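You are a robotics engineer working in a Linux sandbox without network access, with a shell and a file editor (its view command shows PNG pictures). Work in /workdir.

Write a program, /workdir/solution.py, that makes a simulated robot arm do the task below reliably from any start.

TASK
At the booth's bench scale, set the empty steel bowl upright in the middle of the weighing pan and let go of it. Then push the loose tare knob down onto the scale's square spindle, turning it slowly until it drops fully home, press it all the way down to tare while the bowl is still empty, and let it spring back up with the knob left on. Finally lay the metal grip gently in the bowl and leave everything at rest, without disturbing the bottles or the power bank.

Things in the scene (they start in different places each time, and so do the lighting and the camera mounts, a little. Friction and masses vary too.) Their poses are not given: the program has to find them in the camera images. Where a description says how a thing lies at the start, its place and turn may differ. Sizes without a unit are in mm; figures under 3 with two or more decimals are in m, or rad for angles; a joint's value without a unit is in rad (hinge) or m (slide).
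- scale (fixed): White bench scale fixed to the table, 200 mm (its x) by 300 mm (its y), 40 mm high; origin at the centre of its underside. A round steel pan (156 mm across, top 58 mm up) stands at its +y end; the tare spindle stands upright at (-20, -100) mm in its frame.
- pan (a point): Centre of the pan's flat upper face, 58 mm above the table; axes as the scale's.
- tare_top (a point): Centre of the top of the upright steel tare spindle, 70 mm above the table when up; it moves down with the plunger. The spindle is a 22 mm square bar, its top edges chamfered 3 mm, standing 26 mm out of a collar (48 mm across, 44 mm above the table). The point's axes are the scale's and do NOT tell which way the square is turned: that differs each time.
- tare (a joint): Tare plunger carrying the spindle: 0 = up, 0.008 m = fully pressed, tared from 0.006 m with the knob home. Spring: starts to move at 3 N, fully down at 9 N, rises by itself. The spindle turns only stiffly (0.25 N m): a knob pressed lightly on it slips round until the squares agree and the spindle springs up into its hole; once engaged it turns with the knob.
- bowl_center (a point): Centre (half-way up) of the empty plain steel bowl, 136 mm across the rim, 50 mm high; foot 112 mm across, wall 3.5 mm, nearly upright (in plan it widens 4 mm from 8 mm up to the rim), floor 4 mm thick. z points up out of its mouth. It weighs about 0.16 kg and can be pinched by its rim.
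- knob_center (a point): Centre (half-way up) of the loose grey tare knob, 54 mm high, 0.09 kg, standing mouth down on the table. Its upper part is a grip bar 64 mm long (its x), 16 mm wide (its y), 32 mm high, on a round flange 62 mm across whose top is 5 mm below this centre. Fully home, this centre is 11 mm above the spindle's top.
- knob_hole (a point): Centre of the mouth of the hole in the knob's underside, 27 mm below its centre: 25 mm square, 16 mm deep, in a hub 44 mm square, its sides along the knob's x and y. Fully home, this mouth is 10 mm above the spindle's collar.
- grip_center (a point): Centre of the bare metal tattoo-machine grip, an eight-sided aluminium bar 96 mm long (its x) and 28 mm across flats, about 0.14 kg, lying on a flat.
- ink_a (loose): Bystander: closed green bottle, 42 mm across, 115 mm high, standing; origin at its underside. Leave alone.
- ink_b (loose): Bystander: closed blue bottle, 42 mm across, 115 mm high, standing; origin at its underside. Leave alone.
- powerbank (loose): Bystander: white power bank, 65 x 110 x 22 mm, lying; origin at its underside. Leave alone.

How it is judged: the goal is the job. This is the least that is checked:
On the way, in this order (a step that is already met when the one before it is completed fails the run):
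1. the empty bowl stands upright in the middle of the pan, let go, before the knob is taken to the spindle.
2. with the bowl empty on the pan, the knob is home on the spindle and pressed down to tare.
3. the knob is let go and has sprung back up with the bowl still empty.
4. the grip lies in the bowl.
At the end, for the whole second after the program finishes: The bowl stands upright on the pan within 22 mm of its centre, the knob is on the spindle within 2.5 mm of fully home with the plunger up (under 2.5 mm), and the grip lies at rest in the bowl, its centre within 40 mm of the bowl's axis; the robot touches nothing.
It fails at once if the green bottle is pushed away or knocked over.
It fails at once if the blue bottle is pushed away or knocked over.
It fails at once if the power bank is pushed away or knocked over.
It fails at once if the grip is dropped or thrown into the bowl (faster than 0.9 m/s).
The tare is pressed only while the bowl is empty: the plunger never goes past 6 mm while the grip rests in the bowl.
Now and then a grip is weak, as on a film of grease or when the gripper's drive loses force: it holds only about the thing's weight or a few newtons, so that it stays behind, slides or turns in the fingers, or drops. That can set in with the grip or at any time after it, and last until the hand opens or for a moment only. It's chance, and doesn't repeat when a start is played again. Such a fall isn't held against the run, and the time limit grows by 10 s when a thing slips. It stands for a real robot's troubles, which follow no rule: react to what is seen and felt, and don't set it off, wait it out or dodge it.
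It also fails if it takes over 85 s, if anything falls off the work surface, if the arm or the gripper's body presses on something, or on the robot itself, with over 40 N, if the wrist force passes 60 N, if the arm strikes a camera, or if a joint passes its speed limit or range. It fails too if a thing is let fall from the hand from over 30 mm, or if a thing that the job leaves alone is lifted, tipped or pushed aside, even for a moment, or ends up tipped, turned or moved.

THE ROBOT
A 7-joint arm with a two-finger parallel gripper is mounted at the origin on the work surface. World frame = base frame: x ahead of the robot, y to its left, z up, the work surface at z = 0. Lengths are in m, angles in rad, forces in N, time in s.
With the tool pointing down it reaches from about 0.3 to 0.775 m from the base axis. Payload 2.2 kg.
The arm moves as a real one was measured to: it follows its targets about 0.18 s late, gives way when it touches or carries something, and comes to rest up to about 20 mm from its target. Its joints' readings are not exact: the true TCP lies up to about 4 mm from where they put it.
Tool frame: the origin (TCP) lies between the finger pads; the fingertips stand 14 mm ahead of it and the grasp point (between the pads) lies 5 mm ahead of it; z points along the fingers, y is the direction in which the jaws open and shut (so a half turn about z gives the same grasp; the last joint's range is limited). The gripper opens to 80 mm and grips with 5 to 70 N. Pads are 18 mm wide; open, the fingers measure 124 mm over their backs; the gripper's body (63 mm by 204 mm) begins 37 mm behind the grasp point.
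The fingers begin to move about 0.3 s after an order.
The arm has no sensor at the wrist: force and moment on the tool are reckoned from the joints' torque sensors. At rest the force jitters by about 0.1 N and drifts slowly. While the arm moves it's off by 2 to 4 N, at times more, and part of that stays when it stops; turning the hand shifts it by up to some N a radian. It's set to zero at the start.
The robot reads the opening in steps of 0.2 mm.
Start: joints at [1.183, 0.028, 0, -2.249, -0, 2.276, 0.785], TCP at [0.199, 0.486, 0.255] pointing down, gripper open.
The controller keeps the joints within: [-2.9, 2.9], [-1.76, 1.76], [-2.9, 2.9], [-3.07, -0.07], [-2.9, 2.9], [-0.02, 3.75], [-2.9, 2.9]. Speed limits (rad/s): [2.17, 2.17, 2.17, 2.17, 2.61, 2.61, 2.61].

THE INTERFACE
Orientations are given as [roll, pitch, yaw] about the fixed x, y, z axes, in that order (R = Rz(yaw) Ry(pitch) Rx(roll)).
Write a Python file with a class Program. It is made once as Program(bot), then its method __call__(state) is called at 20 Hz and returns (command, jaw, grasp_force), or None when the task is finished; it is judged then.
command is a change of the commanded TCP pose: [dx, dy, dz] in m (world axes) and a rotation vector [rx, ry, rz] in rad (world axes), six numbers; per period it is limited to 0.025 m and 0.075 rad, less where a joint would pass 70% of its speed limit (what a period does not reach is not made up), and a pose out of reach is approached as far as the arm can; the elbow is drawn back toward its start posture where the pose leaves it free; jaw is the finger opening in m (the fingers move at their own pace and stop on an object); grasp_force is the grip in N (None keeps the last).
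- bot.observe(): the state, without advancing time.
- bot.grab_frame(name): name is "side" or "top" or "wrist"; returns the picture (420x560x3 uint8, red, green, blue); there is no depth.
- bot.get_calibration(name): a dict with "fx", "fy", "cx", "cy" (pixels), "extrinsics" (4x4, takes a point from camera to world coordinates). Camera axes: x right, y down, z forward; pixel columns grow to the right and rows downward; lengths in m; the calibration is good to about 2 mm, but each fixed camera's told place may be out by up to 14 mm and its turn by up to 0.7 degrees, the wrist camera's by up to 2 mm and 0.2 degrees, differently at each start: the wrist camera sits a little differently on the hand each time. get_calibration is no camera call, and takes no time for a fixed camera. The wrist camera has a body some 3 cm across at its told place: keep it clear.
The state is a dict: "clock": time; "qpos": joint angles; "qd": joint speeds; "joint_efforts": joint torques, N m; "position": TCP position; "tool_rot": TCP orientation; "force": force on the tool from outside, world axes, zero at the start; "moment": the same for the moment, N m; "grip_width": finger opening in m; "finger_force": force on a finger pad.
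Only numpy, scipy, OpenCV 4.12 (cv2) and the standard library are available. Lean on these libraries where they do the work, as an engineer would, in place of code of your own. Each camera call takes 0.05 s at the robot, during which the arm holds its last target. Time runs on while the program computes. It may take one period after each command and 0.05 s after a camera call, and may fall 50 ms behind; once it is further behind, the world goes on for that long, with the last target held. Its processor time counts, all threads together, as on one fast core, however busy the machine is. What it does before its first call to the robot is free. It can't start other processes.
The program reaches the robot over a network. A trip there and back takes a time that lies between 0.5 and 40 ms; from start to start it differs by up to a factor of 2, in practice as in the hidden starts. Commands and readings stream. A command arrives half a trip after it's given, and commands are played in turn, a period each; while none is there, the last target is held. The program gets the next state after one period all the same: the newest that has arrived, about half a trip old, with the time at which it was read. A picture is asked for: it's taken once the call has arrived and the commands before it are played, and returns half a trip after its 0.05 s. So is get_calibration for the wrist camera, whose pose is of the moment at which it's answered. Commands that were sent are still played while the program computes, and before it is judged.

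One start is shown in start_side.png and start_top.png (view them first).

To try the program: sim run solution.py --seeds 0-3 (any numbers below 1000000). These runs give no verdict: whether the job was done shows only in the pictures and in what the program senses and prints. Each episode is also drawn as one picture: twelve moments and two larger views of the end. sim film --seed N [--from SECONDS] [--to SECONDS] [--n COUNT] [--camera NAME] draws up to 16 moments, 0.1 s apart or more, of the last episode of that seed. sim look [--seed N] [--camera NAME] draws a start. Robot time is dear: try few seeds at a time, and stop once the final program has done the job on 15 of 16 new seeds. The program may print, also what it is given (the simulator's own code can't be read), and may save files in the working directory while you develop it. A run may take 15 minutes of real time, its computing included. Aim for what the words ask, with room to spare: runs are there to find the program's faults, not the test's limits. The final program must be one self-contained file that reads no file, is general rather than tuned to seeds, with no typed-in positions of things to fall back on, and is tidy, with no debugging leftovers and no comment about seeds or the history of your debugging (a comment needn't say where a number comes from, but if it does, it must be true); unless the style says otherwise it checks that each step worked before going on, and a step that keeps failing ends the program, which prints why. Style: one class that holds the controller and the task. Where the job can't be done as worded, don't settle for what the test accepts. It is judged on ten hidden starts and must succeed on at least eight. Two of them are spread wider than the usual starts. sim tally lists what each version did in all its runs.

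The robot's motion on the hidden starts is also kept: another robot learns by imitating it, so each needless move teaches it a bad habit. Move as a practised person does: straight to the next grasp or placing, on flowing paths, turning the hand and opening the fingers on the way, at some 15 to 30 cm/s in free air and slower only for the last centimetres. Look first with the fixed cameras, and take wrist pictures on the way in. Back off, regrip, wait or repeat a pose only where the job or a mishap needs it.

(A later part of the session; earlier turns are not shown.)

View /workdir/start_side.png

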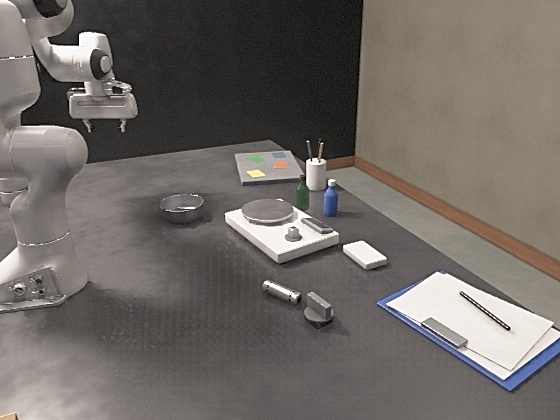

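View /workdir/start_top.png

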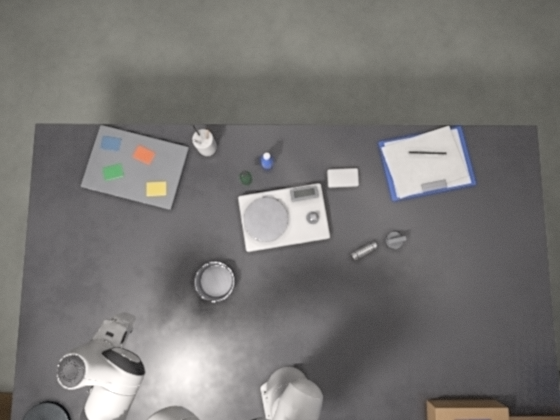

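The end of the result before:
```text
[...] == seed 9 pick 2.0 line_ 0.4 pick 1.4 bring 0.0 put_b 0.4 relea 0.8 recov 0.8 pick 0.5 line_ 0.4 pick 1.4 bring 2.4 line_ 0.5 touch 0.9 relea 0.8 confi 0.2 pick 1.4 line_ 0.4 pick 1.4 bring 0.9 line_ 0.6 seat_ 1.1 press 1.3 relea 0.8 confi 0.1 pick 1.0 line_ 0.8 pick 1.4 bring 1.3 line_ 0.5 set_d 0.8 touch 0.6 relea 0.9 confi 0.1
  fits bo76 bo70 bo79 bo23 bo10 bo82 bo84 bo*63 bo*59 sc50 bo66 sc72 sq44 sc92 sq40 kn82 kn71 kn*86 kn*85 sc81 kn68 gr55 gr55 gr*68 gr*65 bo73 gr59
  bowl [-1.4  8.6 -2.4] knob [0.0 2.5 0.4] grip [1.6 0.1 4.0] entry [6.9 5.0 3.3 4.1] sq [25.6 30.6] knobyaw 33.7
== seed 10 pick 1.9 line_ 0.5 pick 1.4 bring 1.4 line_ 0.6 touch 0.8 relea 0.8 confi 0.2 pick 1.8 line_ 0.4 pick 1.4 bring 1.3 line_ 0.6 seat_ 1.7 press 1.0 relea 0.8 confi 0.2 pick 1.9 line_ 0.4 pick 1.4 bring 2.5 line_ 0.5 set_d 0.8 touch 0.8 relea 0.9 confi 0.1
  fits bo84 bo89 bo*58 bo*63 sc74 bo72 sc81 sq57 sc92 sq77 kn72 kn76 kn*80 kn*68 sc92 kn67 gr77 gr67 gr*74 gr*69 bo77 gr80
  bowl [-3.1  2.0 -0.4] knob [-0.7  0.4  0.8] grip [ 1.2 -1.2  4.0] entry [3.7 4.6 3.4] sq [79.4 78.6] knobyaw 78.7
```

```bash
cd /workdir; python3 show.py 9 t 3.5 4.2 1| sed 's/  */ /g'; python3 show.py 3 t 20.5 22 2| sed 's/  */ /g';  python3 show.py 6 pt 15 35 3| sed 's/  */ /g'
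```

View /workdir/pics/w.png

```text
 3.53 [477.4 457.3 40.5] e [1.7 2.7 2.0] s [ 3.5 0.5 -0.7] rpy [ 5.8 -0.2 34.3] F [-1.0 -1.2 -3.7] Mz0.11 w28.4 ff0 ['wait_for:560'] 0
 3.58 [477.8 456.9 40.5] e [2.1 2.3 1.9] s [ 2.6 0.7 -1.0] rpy [ 5.8 -0.2 34.3] F [-1.0 -1.0 -3.6] Mz0.10 w24.5 ff0 ['wait_for:560'] 0
 3.63 [478.1 456.5 40.5] e [2.3 1.9 1.9] s [ 1.9 0.9 -1.3] rpy [ 5.7 -0.2 34.3] F [-0.9 -0.6 -3.3] Mz0.04 w20.0 ff0 ['wait_for:560'] 0
 3.68 [478.2 456.4 40.4] e [2.5 1.7 1.8] s [ 1.3 0.9 -1.5] rpy [ 5.6 -0.2 34.3] F [-1.2 -0.5 -3.4] Mz0.06 w15.2 ff0 ['wait_for:560'] 1
 3.73 [478.1 456.4 40.4] e [2.4 1.8 1.8] s [ 0.9 0.6 -1.7] rpy [ 5.6 -0.2 34.3] F [-1.2 -0.5 -2.9] Mz0.08 w10.2 ff0 ['wait_for:560'] 0
 3.78 [478.0 456.5 40.3] e [2.3 1.9 1.7] s [ 0.7 0.2 -1.7] rpy [ 5.6 -0.2 34.4] F [-4.2 -3.4 -0.6] Mz0.62 w5.4 ff28 ['bring:935'] 15
 3.83 [478.1 457.2 40.7] e [2.4 2.6 1.9] s [ 0.2 -1.1 -2.4] rpy [ 5.6 -0.3 34.3] F [ 0.4 -1.6 -1.9] Mz0.39 w3.2 ff50 ['put_back:1098'] 5
 3.88 [478.1 457.4 40.6] e [2.1 2.5 1.5] s [ 0.2 -1.4 -2.0] rpy [ 5.6 -0.4 34.3] F [-0.5 -2.5 -1.9] Mz0.22 w3.2 ff50 ['put_back:1098'] 0
 3.93 [478.0 457.4 40.6] e [1.7 2.2 0.7] s [ 0.4 -1.4 -1.0] rpy [ 5.5 -0.3 34.3] F [-0.4 -2.2 -1.5] Mz0.18 w3.2 ff50 ['put_back:1098'] 0
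 3.98 [478.0 457.3 40.6] e [ 1.1 1.7 -0.4] s [ 0.8 -1.2 0.5] rpy [ 5.5 -0.3 34.4] F [-0.1 -1.4 -2.0] Mz0.17 w3.2 ff50 ['put_back:1098'] 0
 4.03 [478.0 457.3 40.6] e [ 0.5 1.2 -1.6] s [ 0.8 -1.4 1.8] rpy [ 5.5 -0.3 34.4] F [ 0.1 -1.0 -1.8] Mz0.12 w3.2 ff50 ['put_back:1098'] 0
 4.08 [478.0 457.3 40.6] e [ 0.2 0.9 -2.4] s [ 0.3 -1.9 2.5] rpy [ 5.5 -0.3 34.4] F [ 0.4 -0.7 -1.8] Mz0.10 w3.2 ff50 ['put_back:1098'] 0
 4.13 [478.1 457.3 40.5] e [ 0.1 0.8 -2.7] s [-0.0 -2.2 2.6] rpy [ 5.6 -0.3 34.4] F [ 0.3 -0.7 -2.0] Mz0.12 w3.2 ff50 ['put_back:1098'] 0
 4.18 [478.1 457.2 40.5] e [ 0.1 0.7 -1.6] s [ 0.5 -1.7 -0.2] rpy [ 5.6 -0.3 34.4] F [ 0.1 -0.7 -2.0] Mz0.11 w3.2 ff50 ['wait_for:560'] 0
20.58 [ 338.7 -280.7 23.2] e [ 1.7 -1.5 0.9] s [ 1.0 -3.2 -3.5] rpy [ 0.0 -0.1 20.0] F [-0.1 -0.7 -0.4] Mz-0.06 w30.2 ff0 ['wait_for:560'] 0
20.68 [ 338.6 -280.8 23.2] e [ 1.6 -1.6 0.1] s [-0.0 -1.9 -2.0] rpy [ 0.0 -0.1 20.0] F [ 0.0 -0.9 -0.1] Mz-0.04 w27.7 ff40 ['bring:935'] 0
20.78 [ 338.6 -280.8 23.2] e [ 1.6 -1.6 -4.9] s [-4.4 1.8 7.0] rpy [ 0.0 -0.1 20.0] F [-0.1 -1.1 -0.1] Mz-0.04 w27.7 ff40 ['bring:935'] 1
20.88 [ 338.6 -280.8 23.2] e [ 1.6 -1.5 -9.8] s [-6.2 3.4 10.5] rpy [ 0.0 -0.1 20.0] F [ 0.4 -1.3 -0.7] Mz-0.05 w27.9 ff8 ['put_back:1098'] 1
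20.98 [ 337.9 -280.2 23.7] e [ 0.4 -0.5 -7.9] s [-3.4 1.1 8.6] rpy [ 0.0 -0.1 20.0] F [ 0.7 -1.5 -2.3] Mz-0.06 w27.9 ff7 ['put_back:1098'] 0
21.08 [ 336.4 -278.9 25.2] e [-1.9 1.6 -3.2] s [ 2.8 -4.2 3.9] rpy [ 0.0 -0.1 20.0] F [ 0.3 -1.7 -2.3] Mz-0.08 w27.9 ff7 ['put_back:1098'] 0
21.18 [ 336.2 -278.7 26.0] e [-2.4 2.1 -0.5] s [ 4.5 -5.6 3.3] rpy [ 0.0 -0.1 20.0] F [ 0.2 -1.8 -1.9] Mz-0.08 w27.9 ff7 ['put_back:1098'] 0
21.28 [ 336.2 -278.7 26.0] e [-2.4 2.1 1.0] s [ 4.9 -6.0 1.9] rpy [ 0.0 -0.1 20.0] F [ 0.1 -1.9 -1.7] Mz-0.07 w27.9 ff7 ['wait_for:560'] 0
21.38 [ 336.3 -278.7 26.0] e [-2.3 2.1 1.1] s [ 4.8 -6.0 1.8] rpy [-0.0 -0.1 20.0] F [ 0.3 -2.0 -2.5] Mz-0.08 w27.9 ff7 ['wait_for:560'] 0
21.48 [ 336.5 -278.7 26.1] e [-2.2 2.1 1.1] s [ 4.6 -6.0 1.8] rpy [-0.0 -0.1 20.0] F [ 0.2 -2.0 -2.5] Mz-0.09 w27.9 ff7 ['wait_for:560'] 0
21.58 [ 336.6 -278.7 26.1] e [-2.0 2.1 1.2] s [ 4.5 -6.0 1.7] rpy [-0.0 -0.1 20.0] F [ 0.2 -1.9 -1.8] Mz-0.08 w29.5 ff0 ['wait_for:560'] 0
21.68 [ 337.0 -278.9 26.3] e [-1.6 1.9 0.5] s [ 3.5 -5.3 3.3] rpy [-0.0 -0.2 20.0] F [-0.0 -1.8 -1.8] Mz-0.08 w37.9 ff0 ['finish:555'] 0
21.78 [ 337.2 -279.0 26.4] e [-1.4 1.8 -4.2] s [-0.5 -2.0 12.1] rpy [-0.1 -0.2 20.0] F [ 0.1 -1.8 -1.5] Mz-0.07 w47.2 ff0 ['finish:555'] 0
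21.88 [ 337.2 -279.1 26.5] e [ -1.4 1.7 -15.1] s [-4.4 1.2 27.1] rpy [-0.1 -0.2 20.0] F [-0.0 -1.5 -1.8] Mz-0.08 w49.7 ff0 ['finish:555'] 0
21.98 [ 338.2 -279.9 28.7] e [ -0.4 0.9 -28.8] s [-8.4 4.5 43.2] rpy [-0.3 -0.4 20.0] F [-0.1 -1.4 -2.9] Mz-0.04 w49.9 ff0 ['finish:555'] 0
15.08 [ 496.1 -300.3 42.1] e [ 1.8 -0.3 0.5] s [ 5.3 -8.1 -0.2] rpy [ 0.2 0.2 66.7] F [-0.5 0.1 1.5] Mz-0.06 w42.0 ff0 ['wait_for:560'] 0
15.23 [ 495.4 -301.3 39.5] e [ 1.2 -1.3 -2.1] s [ 5.5 -6.4 4.0] rpy [ 0.2 0.1 67.0] F [-0.2 0.4 2.5] Mz0.04 w42.0 ff0 ['wait_for:560'] 0
15.38 [ 496.1 -302.2 40.2] e [ 1.9 -2.2 -1.5] s [ 3.9 -4.3 3.9] rpy [ 0.1 0.1 67.1] F [-0.0 0.6 1.9] Mz0.05 w40.4 ff0 ['wait_for:560'] 0
15.53 [ 496.7 -301.8 40.3] e [ 2.4 -1.8 -1.3] s [ 2.1 -3.8 4.3] rpy [-0.0 0.1 67.2] F [-0.2 0.3 1.6] Mz-0.02 w27.0 ff0 ['wait_for:560'] 0
15.68 [ 497.0 -301.4 40.3] e [ 2.7 -1.3 -1.4] s [ 0.9 -3.9 4.9] rpy [-0.0 0.0 67.2] F [-0.2 0.1 1.2] Mz-0.04 w15.7 ff40 ['bring:935'] 15
15.83 [ 497.0 -301.4 40.3] e [ 2.7 -1.3 -7.2] s [-4.5 -0.8 16.2] rpy [-0.0 0.0 67.2] F [-0.3 0.3 1.5] Mz-0.01 w15.7 ff40 ['bring:935'] 0
15.98 [ 497.3 -301.5 41.4] e [ 2.5 -3.1 -26.3] s [-9.8 4.2 41.9] rpy [-0.1 0.0 67.2] F [-0.0 0.1 -0.9] Mz-0.02 w15.9 ff22 ['bring:935'] 1
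16.13 [ 497.1 -301.3 52.7] e [ -1.4 -15.1 -46.4] s [-10.1 18.6 64.8] rpy [-0.7 0.1 67.2] F [-1.0 -0.5 -1.6] Mz-0.17 w15.9 ff22 ['bring:935'] 2
16.28 [ 496.2 -296.3 81.1] e [-12.3 -41.9 -43.7] s [ 0.3 45.6 59.5] rpy [-0.8 -0.1 67.5] F [-1.6 -1.9 -2.6] Mz-0.33 w15.9 ff22 ['bring:935'] 30
16.49 [ 500.7 -273.4 126.4] e [-22.5 -66.7 -5.9] s [11.8 69.6 14.4] rpy [-1.0 -0.4 67.6] F [-0.3 -2.9 -0.4] Mz-0.12 w15.9 ff22 ['bring:935'] 0
16.64 [ 511.0 -235.5 139.1] e [-23.6 -67.5 6.0] s [13.7 69.8 1.6] rpy [-1.0 -0.7 65.9] F [ 0.5 -2.9 0.1] Mz-0.08 w15.9 ff22 ['bring:935'] 0
16.79 [ 524.4 -186.0 137.2] e [-21.8 -56.6 3.6] s [13.9 57.1 3.3] rpy [-0.4 -0.8 64.4] F [-0.9 -2.5 -0.8] Mz-0.49 w15.9 ff22 ['bring:935'] 0
16.94 [ 535.2 -143.9 135.5] e [-23.0 -53.1 1.9] s [20.8 51.3 3.9] rpy [-0.1 -0.7 62.8] F [-0.8 -0.8 -0.3] Mz-0.28 w15.9 ff22 ['bring:935'] 1
17.09 [ 544.2 -107.7 135.9] e [-26.2 -55.5 2.3] s [28.3 52.9 2.7] rpy [-0.1 -0.6 61.1] F [-0.2 -0.9 -0.5] Mz-0.04 w15.9 ff22 ['bring:935'] 0
17.24 [556.6 -72.0 137.8] e [-24.5 -53.9 6.1] s [28.4 51.2 -3.3] rpy [-0.5 -0.7 59.4] F [-1.7 -1.3 -0.8] Mz-0.36 w15.9 ff22 ['line_up:863'] 0
17.39 [569.7 -35.3 137.7] e [-17.9 -38.0 14.0] s [ 25.2 34.9 -15.6] rpy [-0.6 -0.8 57.8] F [ 0.2 -0.4 0.5] Mz-0.06 w15.9 ff22 ['line_up:863'] 0
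17.54 [580.7 -5.3 131.2] e [ -9.0 -14.5 12.4] s [ 16.0 9.7 -13.2] rpy [-0.5 -0.8 56.6] F [-0.6 -0.6 0.0] Mz-0.27 w15.9 ff22 ['line_up:863'] 0
17.75 [588.0 11.2 116.5] e [-1.7 0.7 -2.7] s [ 8.5 -8.0 5.4] rpy [ 0.2 -0.5 55.5] F [-1.2 0.1 -0.9] Mz-0.27 w15.9 ff22 ['line_up:863'] 0
17.90 [590.4 8.3 113.9] e [ 0.8 -3.3 -3.0] s [ 5.8 -2.7 5.3] rpy [ 0.2 -0.4 55.0] F [-0.4 0.3 -1.3] Mz-0.08 w15.9 ff22 ['seat_knob:1026'] 0
18.05 [592.0 6.1 115.4] e [ 2.5 -5.5 2.7] s [ 2.6 2.9 -0.5] rpy [ 0.0 -0.3 54.6] F [-1.0 0.2 -2.2] Mz-0.22 w15.9 ff22 ['seat_knob:1026'] 0
18.20 [591.8 8.5 114.9] e [ 2.3 -3.1 6.3] s [ 1.7 2.2 -4.1] rpy [-0.0 -0.1 54.5] F [-0.6 -0.3 -1.1] Mz-0.11 w15.9 ff22 ['seat_knob:1026'] 0
18.35 [590.8 12.5 112.3] e [1.3 0.9 8.0] s [ 2.3 -3.0 -5.8] rpy [ 0.1 0.1 54.6] F [-0.7 -1.3 0.4] Mz-0.21 w15.9 ff22 ['seat_knob:1026'] 0
18.50 [589.2 13.6 108.2] e [-0.3 2.0 8.1] s [ 4.4 -5.6 -5.8] rpy [ 0.4 0.4 54.7] F [-0.2 -0.6 1.4] Mz-0.09 w15.9 ff22 ['seat_knob:1026'] 0
18.65 [588.8 11.5 106.5] e [-0.7 -0.1 9.2] s [ 5.3 -3.4 -6.5] rpy [ 0.4 0.5 54.5] F [-1.6 1.1 3.0] Mz-0.12 w15.9 ff22 ['seat_knob:1026'] 0
18.80 [588.9 11.4 105.2] e [-0.6 -0.2 9.8] s [ 5.5 -3.0 -7.0] rpy [ 0.4 0.5 54.5] F [-2.2 0.8 3.5] Mz-0.11 w15.9 ff22 ['seat_knob:1026'] 0
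18.95 [589.4 11.9 103.1] e [-0.2 0.3 9.8] s [ 5.1 -3.6 -7.0] rpy [ 0.2 0.5 53.8] F [-2.6 0.8 3.6] Mz-0.13 w15.9 ff22 ['seat_knob:1026'] 0
19.10 [589.7 12.3 101.0] e [0.2 0.7 9.2] s [ 4.7 -4.0 -6.3] rpy [ 0.0 0.5 52.9] F [-2.7 1.0 4.1] Mz-0.06 w15.9 ff22 ['seat_knob:1026'] 0
19.25 [589.7 12.3 100.0] e [0.2 0.7 8.7] s [ 4.6 -4.0 -5.4] rpy [-0.0 0.5 52.6] F [-2.3 1.5 5.0] Mz0.08 w15.9 ff22 ['seat_knob:1026'] 0
19.40 [589.7 12.3 100.0] e [0.2 0.7 8.5] s [ 4.5 -4.0 -5.0] rpy [-0.0 0.5 52.6] F [-2.4 1.5 5.3] Mz0.08 w15.9 ff22 ['seat_knob:1026'] 0
19.55 [589.7 12.3 100.0] e [0.2 0.7 8.2] s [ 4.4 -4.0 -4.7] rpy [-0.1 0.6 52.6] F [-2.2 1.5 5.2] Mz0.08 w15.9 ff22 ['seat_knob:1026'] 2
19.70 [589.7 12.4 100.0] e [0.2 0.7 8.0] s [ 4.2 -4.0 -4.4] rpy [-0.1 0.6 52.6] F [-2.2 1.4 5.3] Mz0.07 w15.9 ff22 ['seat_knob:1026'] 1
19.85 [589.7 12.4 100.0] e [0.2 0.8 9.2] s [ 4.5 -4.1 -5.7] rpy [-0.1 0.6 52.6] F [-2.3 1.5 5.5] Mz0.08 w15.9 ff22 ['seat_knob:1026'] 0
20.00 [589.8 12.4 99.8] e [0.2 0.8 8.5] s [ 4.2 -4.1 -4.8] rpy [-0.1 0.7 52.6] F [-2.3 1.7 5.5] Mz0.08 w15.9 ff22 ['seat_knob:1026'] 1
20.15 [589.8 12.4 99.8] e [0.2 0.8 7.9] s [ 3.8 -4.1 -4.0] rpy [-0.2 0.7 52.7] F [-2.3 1.9 5.6] Mz0.09 w15.9 ff22 ['seat_knob:1026'] 0
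20.30 [589.8 12.4 99.8] e [0.2 0.8 8.8] s [ 4.3 -4.1 -5.1] rpy [-0.2 0.7 52.7] F [-2.3 1.7 5.6] Mz0.08 w15.9 ff22 ['seat_knob:1026'] 0
20.45 [589.8 12.4 99.7] e [0.2 0.8 8.1] s [ 3.9 -4.1 -4.2] rpy [-0.2 0.7 52.7] F [-2.4 1.8 5.6] Mz0.08 w15.9 ff22 ['seat_knob:1026'] 0
20.60 [589.8 12.5 99.7] e [0.2 0.9 9.0] s [ 4.4 -4.1 -5.4] rpy [-0.2 0.8 52.7] F [-2.5 1.6 5.7] Mz0.04 w15.9 ff22 ['seat_knob:1026'] 1
20.75 [589.8 12.5 99.7] e [0.2 0.9 8.2] s [ 3.9 -4.2 -4.3] rpy [-0.2 0.8 52.7] F [-2.6 1.7 5.7] Mz0.05 w15.9 ff22 ['seat_knob:1026'] 0
20.90 [589.8 12.5 99.7] e [0.2 0.9 9.2] s [ 4.6 -4.1 -6.9] rpy [-0.2 0.8 52.7] F [-2.5 1.6 5.7] Mz0.06 w15.9 ff22 ['seat_knob:1026'] 1
21.05 [589.8 12.5 99.7] e [0.2 0.9 8.4] s [ 4.1 -4.1 -4.6] rpy [-0.2 0.8 52.6] F [-2.6 1.5 5.6] Mz0.05 w15.9 ff22 ['seat_knob:1026'] 1
21.20 [589.8 12.5 99.6] e [0.2 0.9 9.4] s [ 4.7 -4.1 -7.2] rpy [-0.2 0.8 52.6] F [-2.5 1.4 5.6] Mz0.04 w15.9 ff22 ['seat_knob:1026'] 2
21.35 [589.8 12.5 99.6] e [0.2 0.9 8.7] s [ 4.2 -4.1 -4.9] rpy [-0.2 0.8 52.6] F [-2.4 1.4 5.7] Mz0.07 w15.9 ff22 ['seat_knob:1026'] 1
21.50 [589.8 12.5 99.6] e [0.2 0.9 7.9] s [ 3.6 -4.2 -3.7] rpy [-0.3 0.8 52.6] F [-2.6 1.4 5.8] Mz0.04 w15.9 ff22 ['seat_knob:1026'] 2
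21.65 [589.8 12.5 99.6] e [0.2 0.9 8.7] s [ 4.2 -4.2 -4.9] rpy [-0.3 0.8 52.5] F [-2.4 1.4 5.7] Mz0.07 w15.9 ff22 ['seat_knob:1026'] 0
21.80 [589.8 12.5 99.6] e [0.2 0.9 7.8] s [ 3.6 -4.2 -3.6] rpy [-0.3 0.8 52.5] F [-2.5 1.4 5.8] Mz0.06 w15.9 ff22 ['seat_knob:1026'] 0
21.95 [589.8 12.5 99.6] e [0.2 0.9 8.6] s [ 4.1 -4.2 -4.8] rpy [-0.3 0.8 52.5] F [-2.5 1.4 5.8] Mz0.06 w15.9 ff22 ['seat_knob:1026'] 1
22.10 [589.8 12.5 99.6] e [0.2 0.9 7.8] s [ 3.6 -4.2 -3.7] rpy [-0.3 0.8 52.5] F [-2.6 1.6 5.8] Mz0.05 w15.9 ff22 ['seat_knob:1026'] 0
22.25 [589.8 12.5 99.6] e [0.2 0.9 8.6] s [ 4.2 -4.2 -4.8] rpy [-0.3 0.8 52.5] F [-2.5 1.6 5.9] Mz0.04 w15.9 ff22 ['seat_knob:1026'] 0
22.40 [589.8 12.5 99.5] e [0.3 0.9 7.8] s [ 3.6 -4.2 -3.7] rpy [-0.3 0.8 52.5] F [-2.7 1.6 5.7] Mz0.03 w15.9 ff22 ['seat_knob:1026'] 0
22.55 [589.8 12.5 99.5] e [0.3 0.9 8.7] s [ 4.2 -4.2 -5.0] rpy [-0.3 0.8 52.4] F [-2.7 1.6 5.6] Mz0.01 w15.9 ff22 ['seat_knob:1026'] 0
22.70 [589.8 12.5 99.5] e [0.3 0.9 8.1] s [ 3.8 -4.2 -4.2] rpy [-0.3 0.8 52.4] F [-2.7 1.6 5.5] Mz0.02 w15.9 ff22 ['seat_knob:1026'] 0
22.85 [589.8 12.5 99.5] e [0.3 0.9 9.2] s [ 4.5 -4.2 -5.7] rpy [-0.3 0.8 52.4] F [-2.8 1.6 5.5] Mz0.02 w15.9 ff22 ['seat_knob:1026'] 0
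23.00 [589.8 12.5 99.5] e [0.3 0.9 8.6] s [ 4.1 -4.2 -4.9] rpy [-0.3 0.8 52.4] F [-2.8 1.6 5.5] Mz0.02 w15.9 ff22 ['seat_knob:1026'] 1
23.15 [589.8 12.5 99.5] e [0.3 0.9 8.1] s [ 3.7 -4.2 -4.1] rpy [-0.3 0.8 52.4] F [-2.9 1.6 5.6] Mz0.01 w15.9 ff22 ['seat_knob:1026'] 0
23.30 [589.8 12.5 99.5] e [0.3 0.9 9.1] s [ 4.4 -4.2 -5.5] rpy [-0.3 0.8 52.4] F [-2.8 1.5 5.6] Mz0.00 w15.9 ff22 ['seat_knob:1026'] 0
23.45 [589.8 12.5 99.5] e [0.3 0.9 8.5] s [ 4.0 -4.2 -4.6] rpy [-0.3 0.8 52.4] F [-2.8 1.4 5.7] Mz0.02 w15.9 ff22 ['seat_knob:1026'] 0
23.60 [589.8 12.5 99.5] e [0.3 0.9 7.8] s [ 3.6 -4.2 -3.7] rpy [-0.3 0.8 52.4] F [-2.8 1.4 5.7] Mz0.00 w15.9 ff22 ['seat_knob:1026'] 0
23.75 [589.8 12.5 99.5] e [0.3 0.9 8.8] s [ 4.2 -4.2 -5.0] rpy [-0.3 0.8 52.4] F [-2.8 1.4 5.7] Mz0.00 w15.9 ff22 ['seat_knob:1026'] 2
23.90 [589.8 12.5 99.5] e [0.3 0.9 8.1] s [ 3.8 -4.2 -4.1] rpy [-0.3 0.8 52.4] F [-2.8 1.4 5.5] Mz0.00 w15.9 ff22 ['seat_knob:1026'] 1
24.05 [589.8 12.5 99.5] e [0.3 0.9 9.2] s [ 4.5 -4.2 -5.7] rpy [-0.3 0.8 52.3] F [-2.8 1.3 5.5] Mz0.02 w15.9 ff22 ['seat_knob:1026'] 1
24.20 [589.8 12.5 99.4] e [0.3 0.9 8.6] s [ 4.1 -4.2 -4.9] rpy [-0.3 0.8 52.3] F [-2.8 1.4 5.6] Mz0.02 w15.9 ff22 ['seat_knob:1026'] 0
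24.35 [589.8 12.5 99.4] e [0.3 0.9 8.1] s [ 3.8 -4.2 -4.2] rpy [-0.3 0.8 52.3] F [-2.7 1.3 5.5] Mz0.03 w15.9 ff22 ['seat_knob:1026'] 0
24.50 [589.8 12.5 99.4] e [0.3 0.9 9.2] s [ 4.5 -4.2 -5.7] rpy [-0.3 0.8 52.3] F [-2.7 1.2 5.5] Mz0.02 w15.9 ff22 ['seat_knob:1026'] 0
24.65 [589.8 12.5 99.4] e [0.3 0.9 8.7] s [ 4.2 -4.2 -5.0] rpy [-0.3 0.8 52.3] F [-2.7 1.1 5.5] Mz0.03 w15.9 ff22 ['seat_knob:1026'] 0
24.80 [589.8 12.5 99.4] e [0.3 0.9 8.2] s [ 3.8 -4.2 -4.3] rpy [-0.3 0.8 52.3] F [-2.8 1.1 5.5] Mz0.02 w15.9 ff22 ['seat_knob:1026'] 1
24.95 [589.8 12.5 99.4] e [0.3 0.9 9.3] s [ 4.7 -4.2 -7.0] rpy [-0.3 0.8 52.3] F [-2.8 1.1 5.6] Mz0.00 w15.9 ff22 ['seat_knob:1026'] 0
25.10 [589.8 12.5 99.4] e [0.3 0.9 8.7] s [ 4.2 -4.2 -4.9] rpy [-0.3 0.8 52.3] F [-2.6 1.1 5.6] Mz0.02 w15.9 ff22 ['seat_knob:1026'] 1
25.25 [589.8 12.5 99.4] e [0.2 0.9 8.0] s [ 3.7 -4.2 -3.9] rpy [-0.3 0.8 52.3] F [-2.8 1.2 5.6] Mz-0.00 w15.9 ff22 ['seat_knob:1026'] 0
25.40 [589.8 12.5 99.4] e [0.3 0.9 8.9] s [ 4.3 -4.2 -5.2] rpy [-0.3 0.8 52.3] F [-2.8 1.3 5.7] Mz0.01 w15.9 ff22 ['seat_knob:1026'] 1
25.55 [589.8 12.5 99.4] e [0.3 0.9 8.2] s [ 3.8 -4.2 -4.2] rpy [-0.3 0.8 52.3] F [-2.7 1.3 5.6] Mz0.03 w15.9 ff22 ['seat_knob:1026'] 0
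25.70 [589.8 12.5 99.4] e [0.3 0.9 9.1] s [ 4.4 -4.2 -5.5] rpy [-0.3 0.8 52.3] F [-2.7 1.3 5.7] Mz0.03 w15.9 ff22 ['seat_knob:1026'] 0
25.85 [589.8 12.5 99.4] e [0.3 0.9 8.5] s [ 4.0 -4.2 -4.6] rpy [-0.3 0.8 52.3] F [-2.7 1.3 5.7] Mz0.05 w15.9 ff22 ['seat_knob:1026'] 0
26.00 [589.8 12.5 99.4] e [0.3 0.9 6.2] s [ 2.4 -4.2 -0.3] rpy [-0.3 0.8 52.3] F [-2.7 1.2 5.6] Mz0.03 w15.9 ff22 ['finish:555'] 0
26.15 [589.8 12.5 99.4] e [ 0.3 0.9 -6.3] s [-1.4 -4.3 17.2] rpy [-0.3 0.8 52.3] F [-2.7 1.2 5.5] Mz0.03 w15.9 ff22 ['finish:555'] 0
26.30 [590.2 12.7 102.6] e [ 0.7 1.1 -21.6] s [-2.2 -4.5 32.9] rpy [-0.5 0.7 52.3] F [-2.8 0.8 1.1] Mz-0.05 w15.9 ff21 ['finish:555'] 0
26.45 [593.3 10.7 114.4] e [ 3.8 -0.9 -19.3] s [-5.2 -2.5 27.4] rpy [-1.2 0.2 52.1] F [ 0.7 -0.6 -2.0] Mz0.07 w15.9 ff22 ['finish:555'] 0
26.60 [594.7 8.7 129.2] e [ 5.2 -2.9 -5.5] s [-9.4 1.0 10.3] rpy [-1.5 0.1 51.9] F [-0.1 0.1 -0.8] Mz-0.02 w15.9 ff22 ['finish:555'] 0
26.75 [593.7 8.7 135.8] e [ 4.2 -3.0 1.3] s [-10.3 2.8 1.9] rpy [-1.4 0.2 51.8] F [ 1.4 -0.3 -0.3] Mz0.21 w15.9 ff22 ['line_up:863'] 69
26.96 [588.7 9.3 132.6] e [-1.4 -3.2 6.0] s [ 2.0 4.0 -6.7] rpy [-0.6 0.6 51.9] F [ 0.8 -0.6 0.9] Mz0.13 w15.9 ff22 ['line_up:863'] 1
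27.11 [587.3 11.1 130.4] e [-3.4 -2.3 11.0] s [ 6.1 3.2 -9.9] rpy [-0.2 0.6 53.3] F [ 0.5 -2.0 1.5] Mz-0.06 w15.9 ff22 ['line_up:863'] 0
27.26 [585.1 13.1 123.7] e [-5.6 -0.4 5.2] s [11.1 0.9 -3.0] rpy [ 0.4 0.8 54.1] F [ 0.5 -0.7 1.9] Mz0.09 w15.9 ff22 ['line_up:863'] 0
27.41 [585.6 13.9 118.8] e [-5.2 0.4 0.3] s [13.5 -0.3 2.1] rpy [ 0.5 0.7 54.5] F [-0.0 -1.1 2.1] Mz-0.04 w15.9 ff22 ['line_up:863'] 0
27.56 [588.5 14.1 118.5] e [-2.2 0.6 -0.1] s [11.2 -0.8 2.5] rpy [ 0.2 0.3 54.6] F [-0.6 -0.4 1.3] Mz-0.14 w15.9 ff22 ['line_up:863'] 1
27.71 [590.7 14.3 119.5] e [-0.0 0.8 5.2] s [ 8.4 -1.4 -3.9] rpy [-0.0 0.1 54.6] F [-1.0 -0.6 0.5] Mz-0.21 w15.9 ff22 ['seat_knob:1026'] 1
27.86 [591.0 14.4 118.3] e [0.3 0.9 8.1] s [ 7.6 -1.9 -6.8] rpy [-0.0 0.0 54.6] F [-1.0 -0.5 0.9] Mz-0.21 w15.9 ff22 ['seat_knob:1026'] 3
28.01 [590.7 14.4 113.9] e [-0.0 0.9 8.0] s [ 8.0 -2.3 -6.7] rpy [ 0.0 0.1 54.6] F [-0.1 -0.5 1.2] Mz-0.06 w15.9 ff22 ['seat_knob:1026'] 1
28.16 [590.4 14.3 108.9] e [-0.3 0.8 7.2] s [ 8.5 -2.6 -5.9] rpy [ 0.1 0.1 54.6] F [-0.3 -1.2 2.1] Mz-0.11 w15.9 ff22 ['seat_knob:1026'] 0
28.31 [590.3 14.1 104.4] e [-0.4 0.6 6.9] s [ 8.8 -2.5 -5.6] rpy [ 0.1 0.0 54.6] F [-0.0 -0.1 2.3] Mz-0.01 w15.9 ff22 ['seat_knob:1026'] 1
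28.46 [590.2 13.9 101.9] e [-0.5 0.4 8.6] s [ 9.1 -2.5 -7.3] rpy [ 0.1 0.0 54.6] F [-1.0 0.1 4.1] Mz0.02 w15.9 ff22 ['seat_knob:1026'] 0
28.61 [590.3 13.9 101.1] e [-0.4 0.4 9.9] s [ 9.1 -2.6 -8.0] rpy [ 0.0 -0.0 54.6] F [-1.3 -0.1 4.8] Mz0.03 w15.9 ff22 ['seat_knob:1026'] 0
28.76 [590.5 14.2 99.8] e [-0.3 0.7 10.5] s [ 8.9 -2.9 -8.6] rpy [ 0.1 -0.2 54.3] F [-1.4 -1.1 4.9] Mz-0.04 w15.9 ff22 ['seat_knob:1026'] 2
28.91 [590.8 14.6 99.0] e [ 0.1 1.1 10.9] s [ 8.5 -3.2 -8.8] rpy [ 0.2 -0.5 53.7] F [-1.7 -0.8 5.4] Mz-0.14 w15.9 ff22 ['seat_knob:1026'] 1
29.06 [591.0 14.7 98.4] e [ 0.2 1.2 11.4] s [ 8.4 -3.3 -9.2] rpy [ 0.2 -0.6 53.3] F [-1.8 -0.6 5.5] Mz-0.17 w15.9 ff22 ['seat_knob:1026'] 1
29.21 [591.0 14.7 98.0] e [ 0.2 1.2 11.6] s [ 8.4 -3.3 -9.4] rpy [ 0.2 -0.7 53.2] F [-1.9 -0.9 5.9] Mz-0.17 w15.9 ff22 ['seat_knob:1026'] 2
29.36 [591.0 14.7 97.6] e [ 0.3 1.2 11.7] s [ 8.4 -3.3 -9.4] rpy [ 0.2 -0.7 53.1] F [-2.1 -0.5 6.1] Mz-0.19 w15.9 ff22 ['seat_knob:1026'] 0
29.51 [591.0 14.7 97.5] e [ 0.3 1.2 16.0] s [ 8.5 -3.3 -15.4] rpy [ 0.2 -0.7 53.1] F [-2.2 -0.6 6.3] Mz-0.18 w15.9 ff22 ['press_knob:1035'] 0
29.66 [591.0 14.7 96.3] e [ 0.3 1.2 21.3] s [ 8.5 -3.3 -20.6] rpy [ 0.2 -0.7 53.1] F [-2.3 -0.1 7.3] Mz-0.15 w15.9 ff22 ['press_knob:1035'] 2
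29.81 [591.3 15.4 93.5] e [ 0.5 1.9 23.1] s [ 8.2 -4.0 -21.7] rpy [ 0.2 -0.8 53.0] F [-3.1 0.4 11.7] Mz-0.26 w15.9 ff21 ['press_knob:1035'] 1
29.96 [591.8 16.3 93.0] e [ 1.1 2.8 26.2] s [ 7.6 -5.0 -24.7] rpy [ 0.1 -1.0 52.9] F [-3.9 1.3 14.0] Mz-0.35 w15.9 ff22 ['press_knob:1035'] 0
30.11 [592.5 17.4 92.5] e [ 1.8 3.9 20.7] s [ 2.4 -6.1 -12.9] rpy [-0.0 -1.1 52.9] F [-3.8 2.2 15.2] Mz-0.37 w15.9 ff22 ['finish:555'] 0
30.26 [593.0 18.2 92.4] e [2.3 4.7 0.4] s [-1.5 -7.0 10.6] rpy [-0.1 -1.2 52.9] F [-2.8 1.5 11.8] Mz-0.41 w15.9 ff21 ['finish:555'] 0
30.41 [593.6 18.3 95.5] e [ 2.9 4.8 -2.5] s [-2.2 -7.1 8.8] rpy [-0.2 -1.3 52.9] F [-4.2 2.2 5.6] Mz-0.35 w15.9 ff21 ['finish:555'] 0
30.56 [593.7 18.4 101.5] e [ 2.9 4.9 -1.1] s [-2.6 -7.2 9.3] rpy [-0.1 -1.3 52.9] F [-2.9 1.7 2.5] Mz-0.15 w15.9 ff21 ['finish:555'] 0
30.71 [593.6 18.4 102.4] e [ 2.9 4.9 -14.3] s [-3.1 -7.2 24.9] rpy [-0.2 -1.3 52.9] F [-2.4 1.6 0.8] Mz-0.14 w15.9 ff21 ['finish:555'] 1
30.86 [594.4 16.6 107.3] e [ 3.7 3.1 -22.6] s [-3.9 -5.4 31.5] rpy [-0.3 -1.3 52.7] F [-0.2 0.3 -1.4] Mz-0.03 w15.9 ff21 ['finish:555'] 1
31.01 [595.1 14.3 120.6] e [ 4.3 0.8 -12.9] s [-5.9 -3.3 19.8] rpy [-0.4 -1.3 52.6] F [-1.2 0.0 -0.2] Mz-0.19 w15.9 ff22 ['finish:555'] 2
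31.16 [595.4 14.0 132.4] e [ 4.7 0.5 -1.1] s [-9.3 -3.2 6.9] rpy [-0.5 -1.3 52.5] F [-1.1 0.2 -0.3] Mz-0.21 w15.9 ff22 ['finish:555'] 2
31.38 [591.9 13.6 133.8] e [1.2 0.1 1.8] s [-5.2 -2.7 1.9] rpy [ 0.2 -0.8 52.3] F [-0.6 0.2 0.4] Mz-0.11 w15.9 ff22 ['line_up:863'] 0
31.52 [590.2 13.5 132.5] e [-0.4 -0.3 13.8] s [ 1.0 -2.2 -14.7] rpy [ 0.4 -0.6 52.4] F [-1.4 -0.3 0.7] Mz-0.23 w15.9 ff22 ['seat_knob:1026'] 1
31.68 [588.3 13.0 127.2] e [-2.2 -0.9 13.8] s [ 4.2 -1.3 -13.0] rpy [ 0.6 -0.0 52.8] F [-1.3 -0.0 -0.0] Mz-0.22 w15.9 ff22 ['seat_knob:1026'] 0
31.82 [587.1 13.1 117.6] e [-3.4 -0.7 8.5] s [ 7.5 -1.0 -7.3] rpy [ 0.7 0.4 53.3] F [-2.4 -0.7 -0.4] Mz-0.42 w15.9 ff22 ['seat_knob:1026'] 0
31.98 [587.8 13.5 110.9] e [-2.7 -0.4 6.0] s [ 8.2 -1.3 -4.8] rpy [ 0.5 0.2 54.0] F [-2.6 -0.1 -0.5] Mz-0.44 w15.9 ff22 ['seat_knob:1026'] 0
32.12 [589.2 13.6 107.9] e [-1.3 -0.2 7.1] s [ 7.3 -1.4 -6.0] rpy [ 0.1 -0.0 54.4] F [-3.4 -0.0 2.4] Mz-0.55 w15.9 ff22 ['seat_knob:1026'] 0
32.27 [589.7 13.8 105.6] e [-0.8 -0.0 9.1] s [ 7.2 -1.6 -8.0] rpy [-0.0 -0.1 54.5] F [-2.5 -0.2 1.4] Mz-0.48 w15.9 ff22 ['seat_knob:1026'] 0
32.42 [589.7 14.0 102.4] e [-0.8 0.2 9.0] s [ 7.8 -2.0 -8.0] rpy [-0.0 -0.1 54.5] F [-2.8 -0.0 4.7] Mz-0.45 w15.9 ff22 ['seat_knob:1026'] 3
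32.58 [589.8 14.1 101.0] e [-0.7 0.3 8.9] s [ 7.5 -2.0 -6.6] rpy [-0.0 -0.1 54.5] F [-2.8 0.6 5.0] Mz-0.47 w15.9 ff22 ['seat_knob:1026'] 0
32.73 [590.1 14.3 100.3] e [-0.5 0.5 9.1] s [ 7.6 -2.2 -8.2] rpy [-0.0 -0.1 54.5] F [-3.2 0.2 5.5] Mz-0.51 w15.9 ff22 ['seat_knob:1026'] 0
32.88 [590.1 14.2 100.2] e [-0.4 0.4 7.8] s [ 6.7 -2.2 -5.0] rpy [-0.0 -0.1 54.2] F [-3.0 1.1 5.7] Mz-0.44 w15.9 ff22 ['seat_knob:1026'] 1
33.02 [590.1 14.2 100.1] e [-0.4 0.3 8.7] s [ 7.2 -2.1 -6.3] rpy [-0.1 0.0 52.4] F [-3.4 0.7 5.0] Mz-0.39 w15.9 ff22 ['seat_knob:1026'] 2
33.17 [589.9 14.2 99.5] e [-0.6 0.4 9.4] s [ 7.8 -2.1 -8.4] rpy [-0.2 0.2 49.8] F [-3.0 1.0 4.0] Mz-0.32 w15.9 ff22 ['seat_knob:1026'] 2
33.33 [589.3 14.2 97.3] e [-1.2 0.4 11.1] s [ 8.8 -2.2 -10.9] rpy [-0.2 0.4 47.8] F [-1.4 -0.0 2.2] Mz-0.28 w15.9 ff21 ['press_knob:1035'] 2
33.48 [588.8 13.6 92.1] e [-1.7 -0.2 12.7] s [ 10.0 -1.5 -12.6] rpy [-0.2 0.5 47.2] F [-0.6 -0.4 2.7] Mz-0.07 w15.9 ff22 ['press_knob:1035'] 2
33.62 [588.7 13.4 86.4] e [-1.9 -0.4 13.3] s [ 10.8 -1.3 -13.2] rpy [-0.1 0.6 47.1] F [-2.4 -0.9 6.9] Mz-0.10 w15.9 ff22 ['press_knob:1035'] 1
33.77 [588.7 13.4 83.6] e [-1.8 -0.4 15.5] s [ 11.4 -1.3 -15.2] rpy [-0.1 0.6 47.1] F [-3.9 -0.2 9.4] Mz-0.20 w15.9 ff22 ['press_knob:1035'] 2
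33.92 [588.8 13.5 81.7] e [-1.7 -0.4 17.6] s [ 11.7 -1.3 -17.1] rpy [-0.1 0.6 47.1] F [-4.3 -0.2 11.6] Mz-0.17 w15.9 ff22 ['press_knob:1035'] 0
34.08 [589.4 14.1 81.3] e [-1.1 0.3 19.4] s [ 11.1 -2.0 -18.4] rpy [-0.2 0.6 47.0] F [-5.1 0.1 14.6] Mz-0.16 w15.9 ff22 ['finish:555'] 1
34.23 [589.8 14.6 81.3] e [-0.8 0.8 10.1] s [ 4.2 -2.6 -1.5] rpy [-0.2 0.5 47.0] F [-4.6 -0.1 14.1] Mz-0.09 w15.9 ff22 ['finish:555'] 1
34.38 [589.9 14.7 81.6] e [-0.6 0.8 -3.1] s [ 2.8 -2.7 10.6] rpy [-0.2 0.5 47.0] F [-4.7 0.2 10.2] Mz-0.06 w15.9 ff21 ['finish:555'] 0
34.52 [591.0 15.7 85.8] e [ 0.4 1.9 -0.5] s [ 1.8 -3.8 5.6] rpy [-0.4 0.4 47.0] F [-4.8 0.6 5.9] Mz-0.05 w15.9 ff21 ['wait_for:560'] 1
34.67 [591.2 16.0 88.6] e [0.7 2.2 2.3] s [ 1.6 -4.1 2.8] rpy [-0.4 0.3 47.0] F [-3.9 1.1 3.3] Mz-0.06 w15.9 ff21 ['wait_for:560'] 1
34.83 [591.2 16.0 88.5] e [0.6 2.2 2.2] s [ 1.6 -4.1 2.8] rpy [-0.4 0.3 47.0] F [-3.3 1.0 2.9] Mz-0.11 w15.9 ff22 ['wait_for:560'] 0
34.98 [591.3 15.4 88.7] e [0.7 1.6 1.7] s [ 1.4 -3.5 4.0] rpy [-0.5 0.3 46.9] F [-0.4 -0.7 2.6] Mz-0.07 w25.9 ff1 ['finish:555'] 1
14 16.34 KNOB_HELD held -0.38 [ 1.7 -1.5 -38.7] [ 0.0 0.0 -0.0]
14 16.34 KNOB_HELD held -0.44 [ 1.7 -1.5 -40.7] [ 0.0 0.0 -0.0]
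14 16.34 KNOB_HELD held 0.75 [ 1.2 -1.4 -40.4] [ 0.0 0.0 -0.0]
15 17.70 KNOB_HELD held -0.57 [ 1.2 -1.4 -40.4] [0.0 0.0 0.0]
15 17.70 KNOB_HELD held -0.56 [ 1.2 -1.4 -40.4] [0.0 0.0 0.0]
15 17.70 KNOB_HELD held 0.78 [ 1.4 -1.2 -40.4] [0.0 0.0 0.0]
15 17.70 SCALE -0.67 [591.7 11.1 -0.8] [ 0.0 0.0 -5.4]
15 17.70 SCALE 0.96 [591.4 12.1 0.4] [ 0.0 0.0 -5.5]
16 26.81 KNOB_HELD held -0.36 [ -1.6 -1.2 -40.4] [0.0 0.0 0.0]
16 26.81 KNOB_HELD held -0.48 [ 1.4 -1.2 -36.4] [0.0 0.0 0.0]
16 26.81 KNOB_HELD held 0.60 [ -0.4 -1.2 -39.8] [0.0 0.0 0.0]
16 26.81 SCALE -0.69 [591.4 12.1 0.4] [ 0.0 0.0 -5.5]
16 26.81 SCALE 0.90 [591.5 12.5 -0.2] [ 0.0 0.0 -5.6]
17 31.32 KNOB_HELD held -0.32 [ -0.4 -1.2 -39.8] [ 0.0 0.0 -0.0]
17 31.32 KNOB_HELD held -0.42 [ -5.7 -1.2 -36.8] [ 0.0 12.0 -0.0]
17 31.32 KNOB_HELD held 0.54 [ -0.8 -1.2 -40.2] [ 0.0 0.0 -0.0]
17 31.32 SCALE -0.71 [591.5 12.5 -0.2] [ 0.0 0.0 -5.6]
17 31.32 SCALE 0.88 [591.0 12.5 -0.3] [ 0.0 0.0 -5.6]
```

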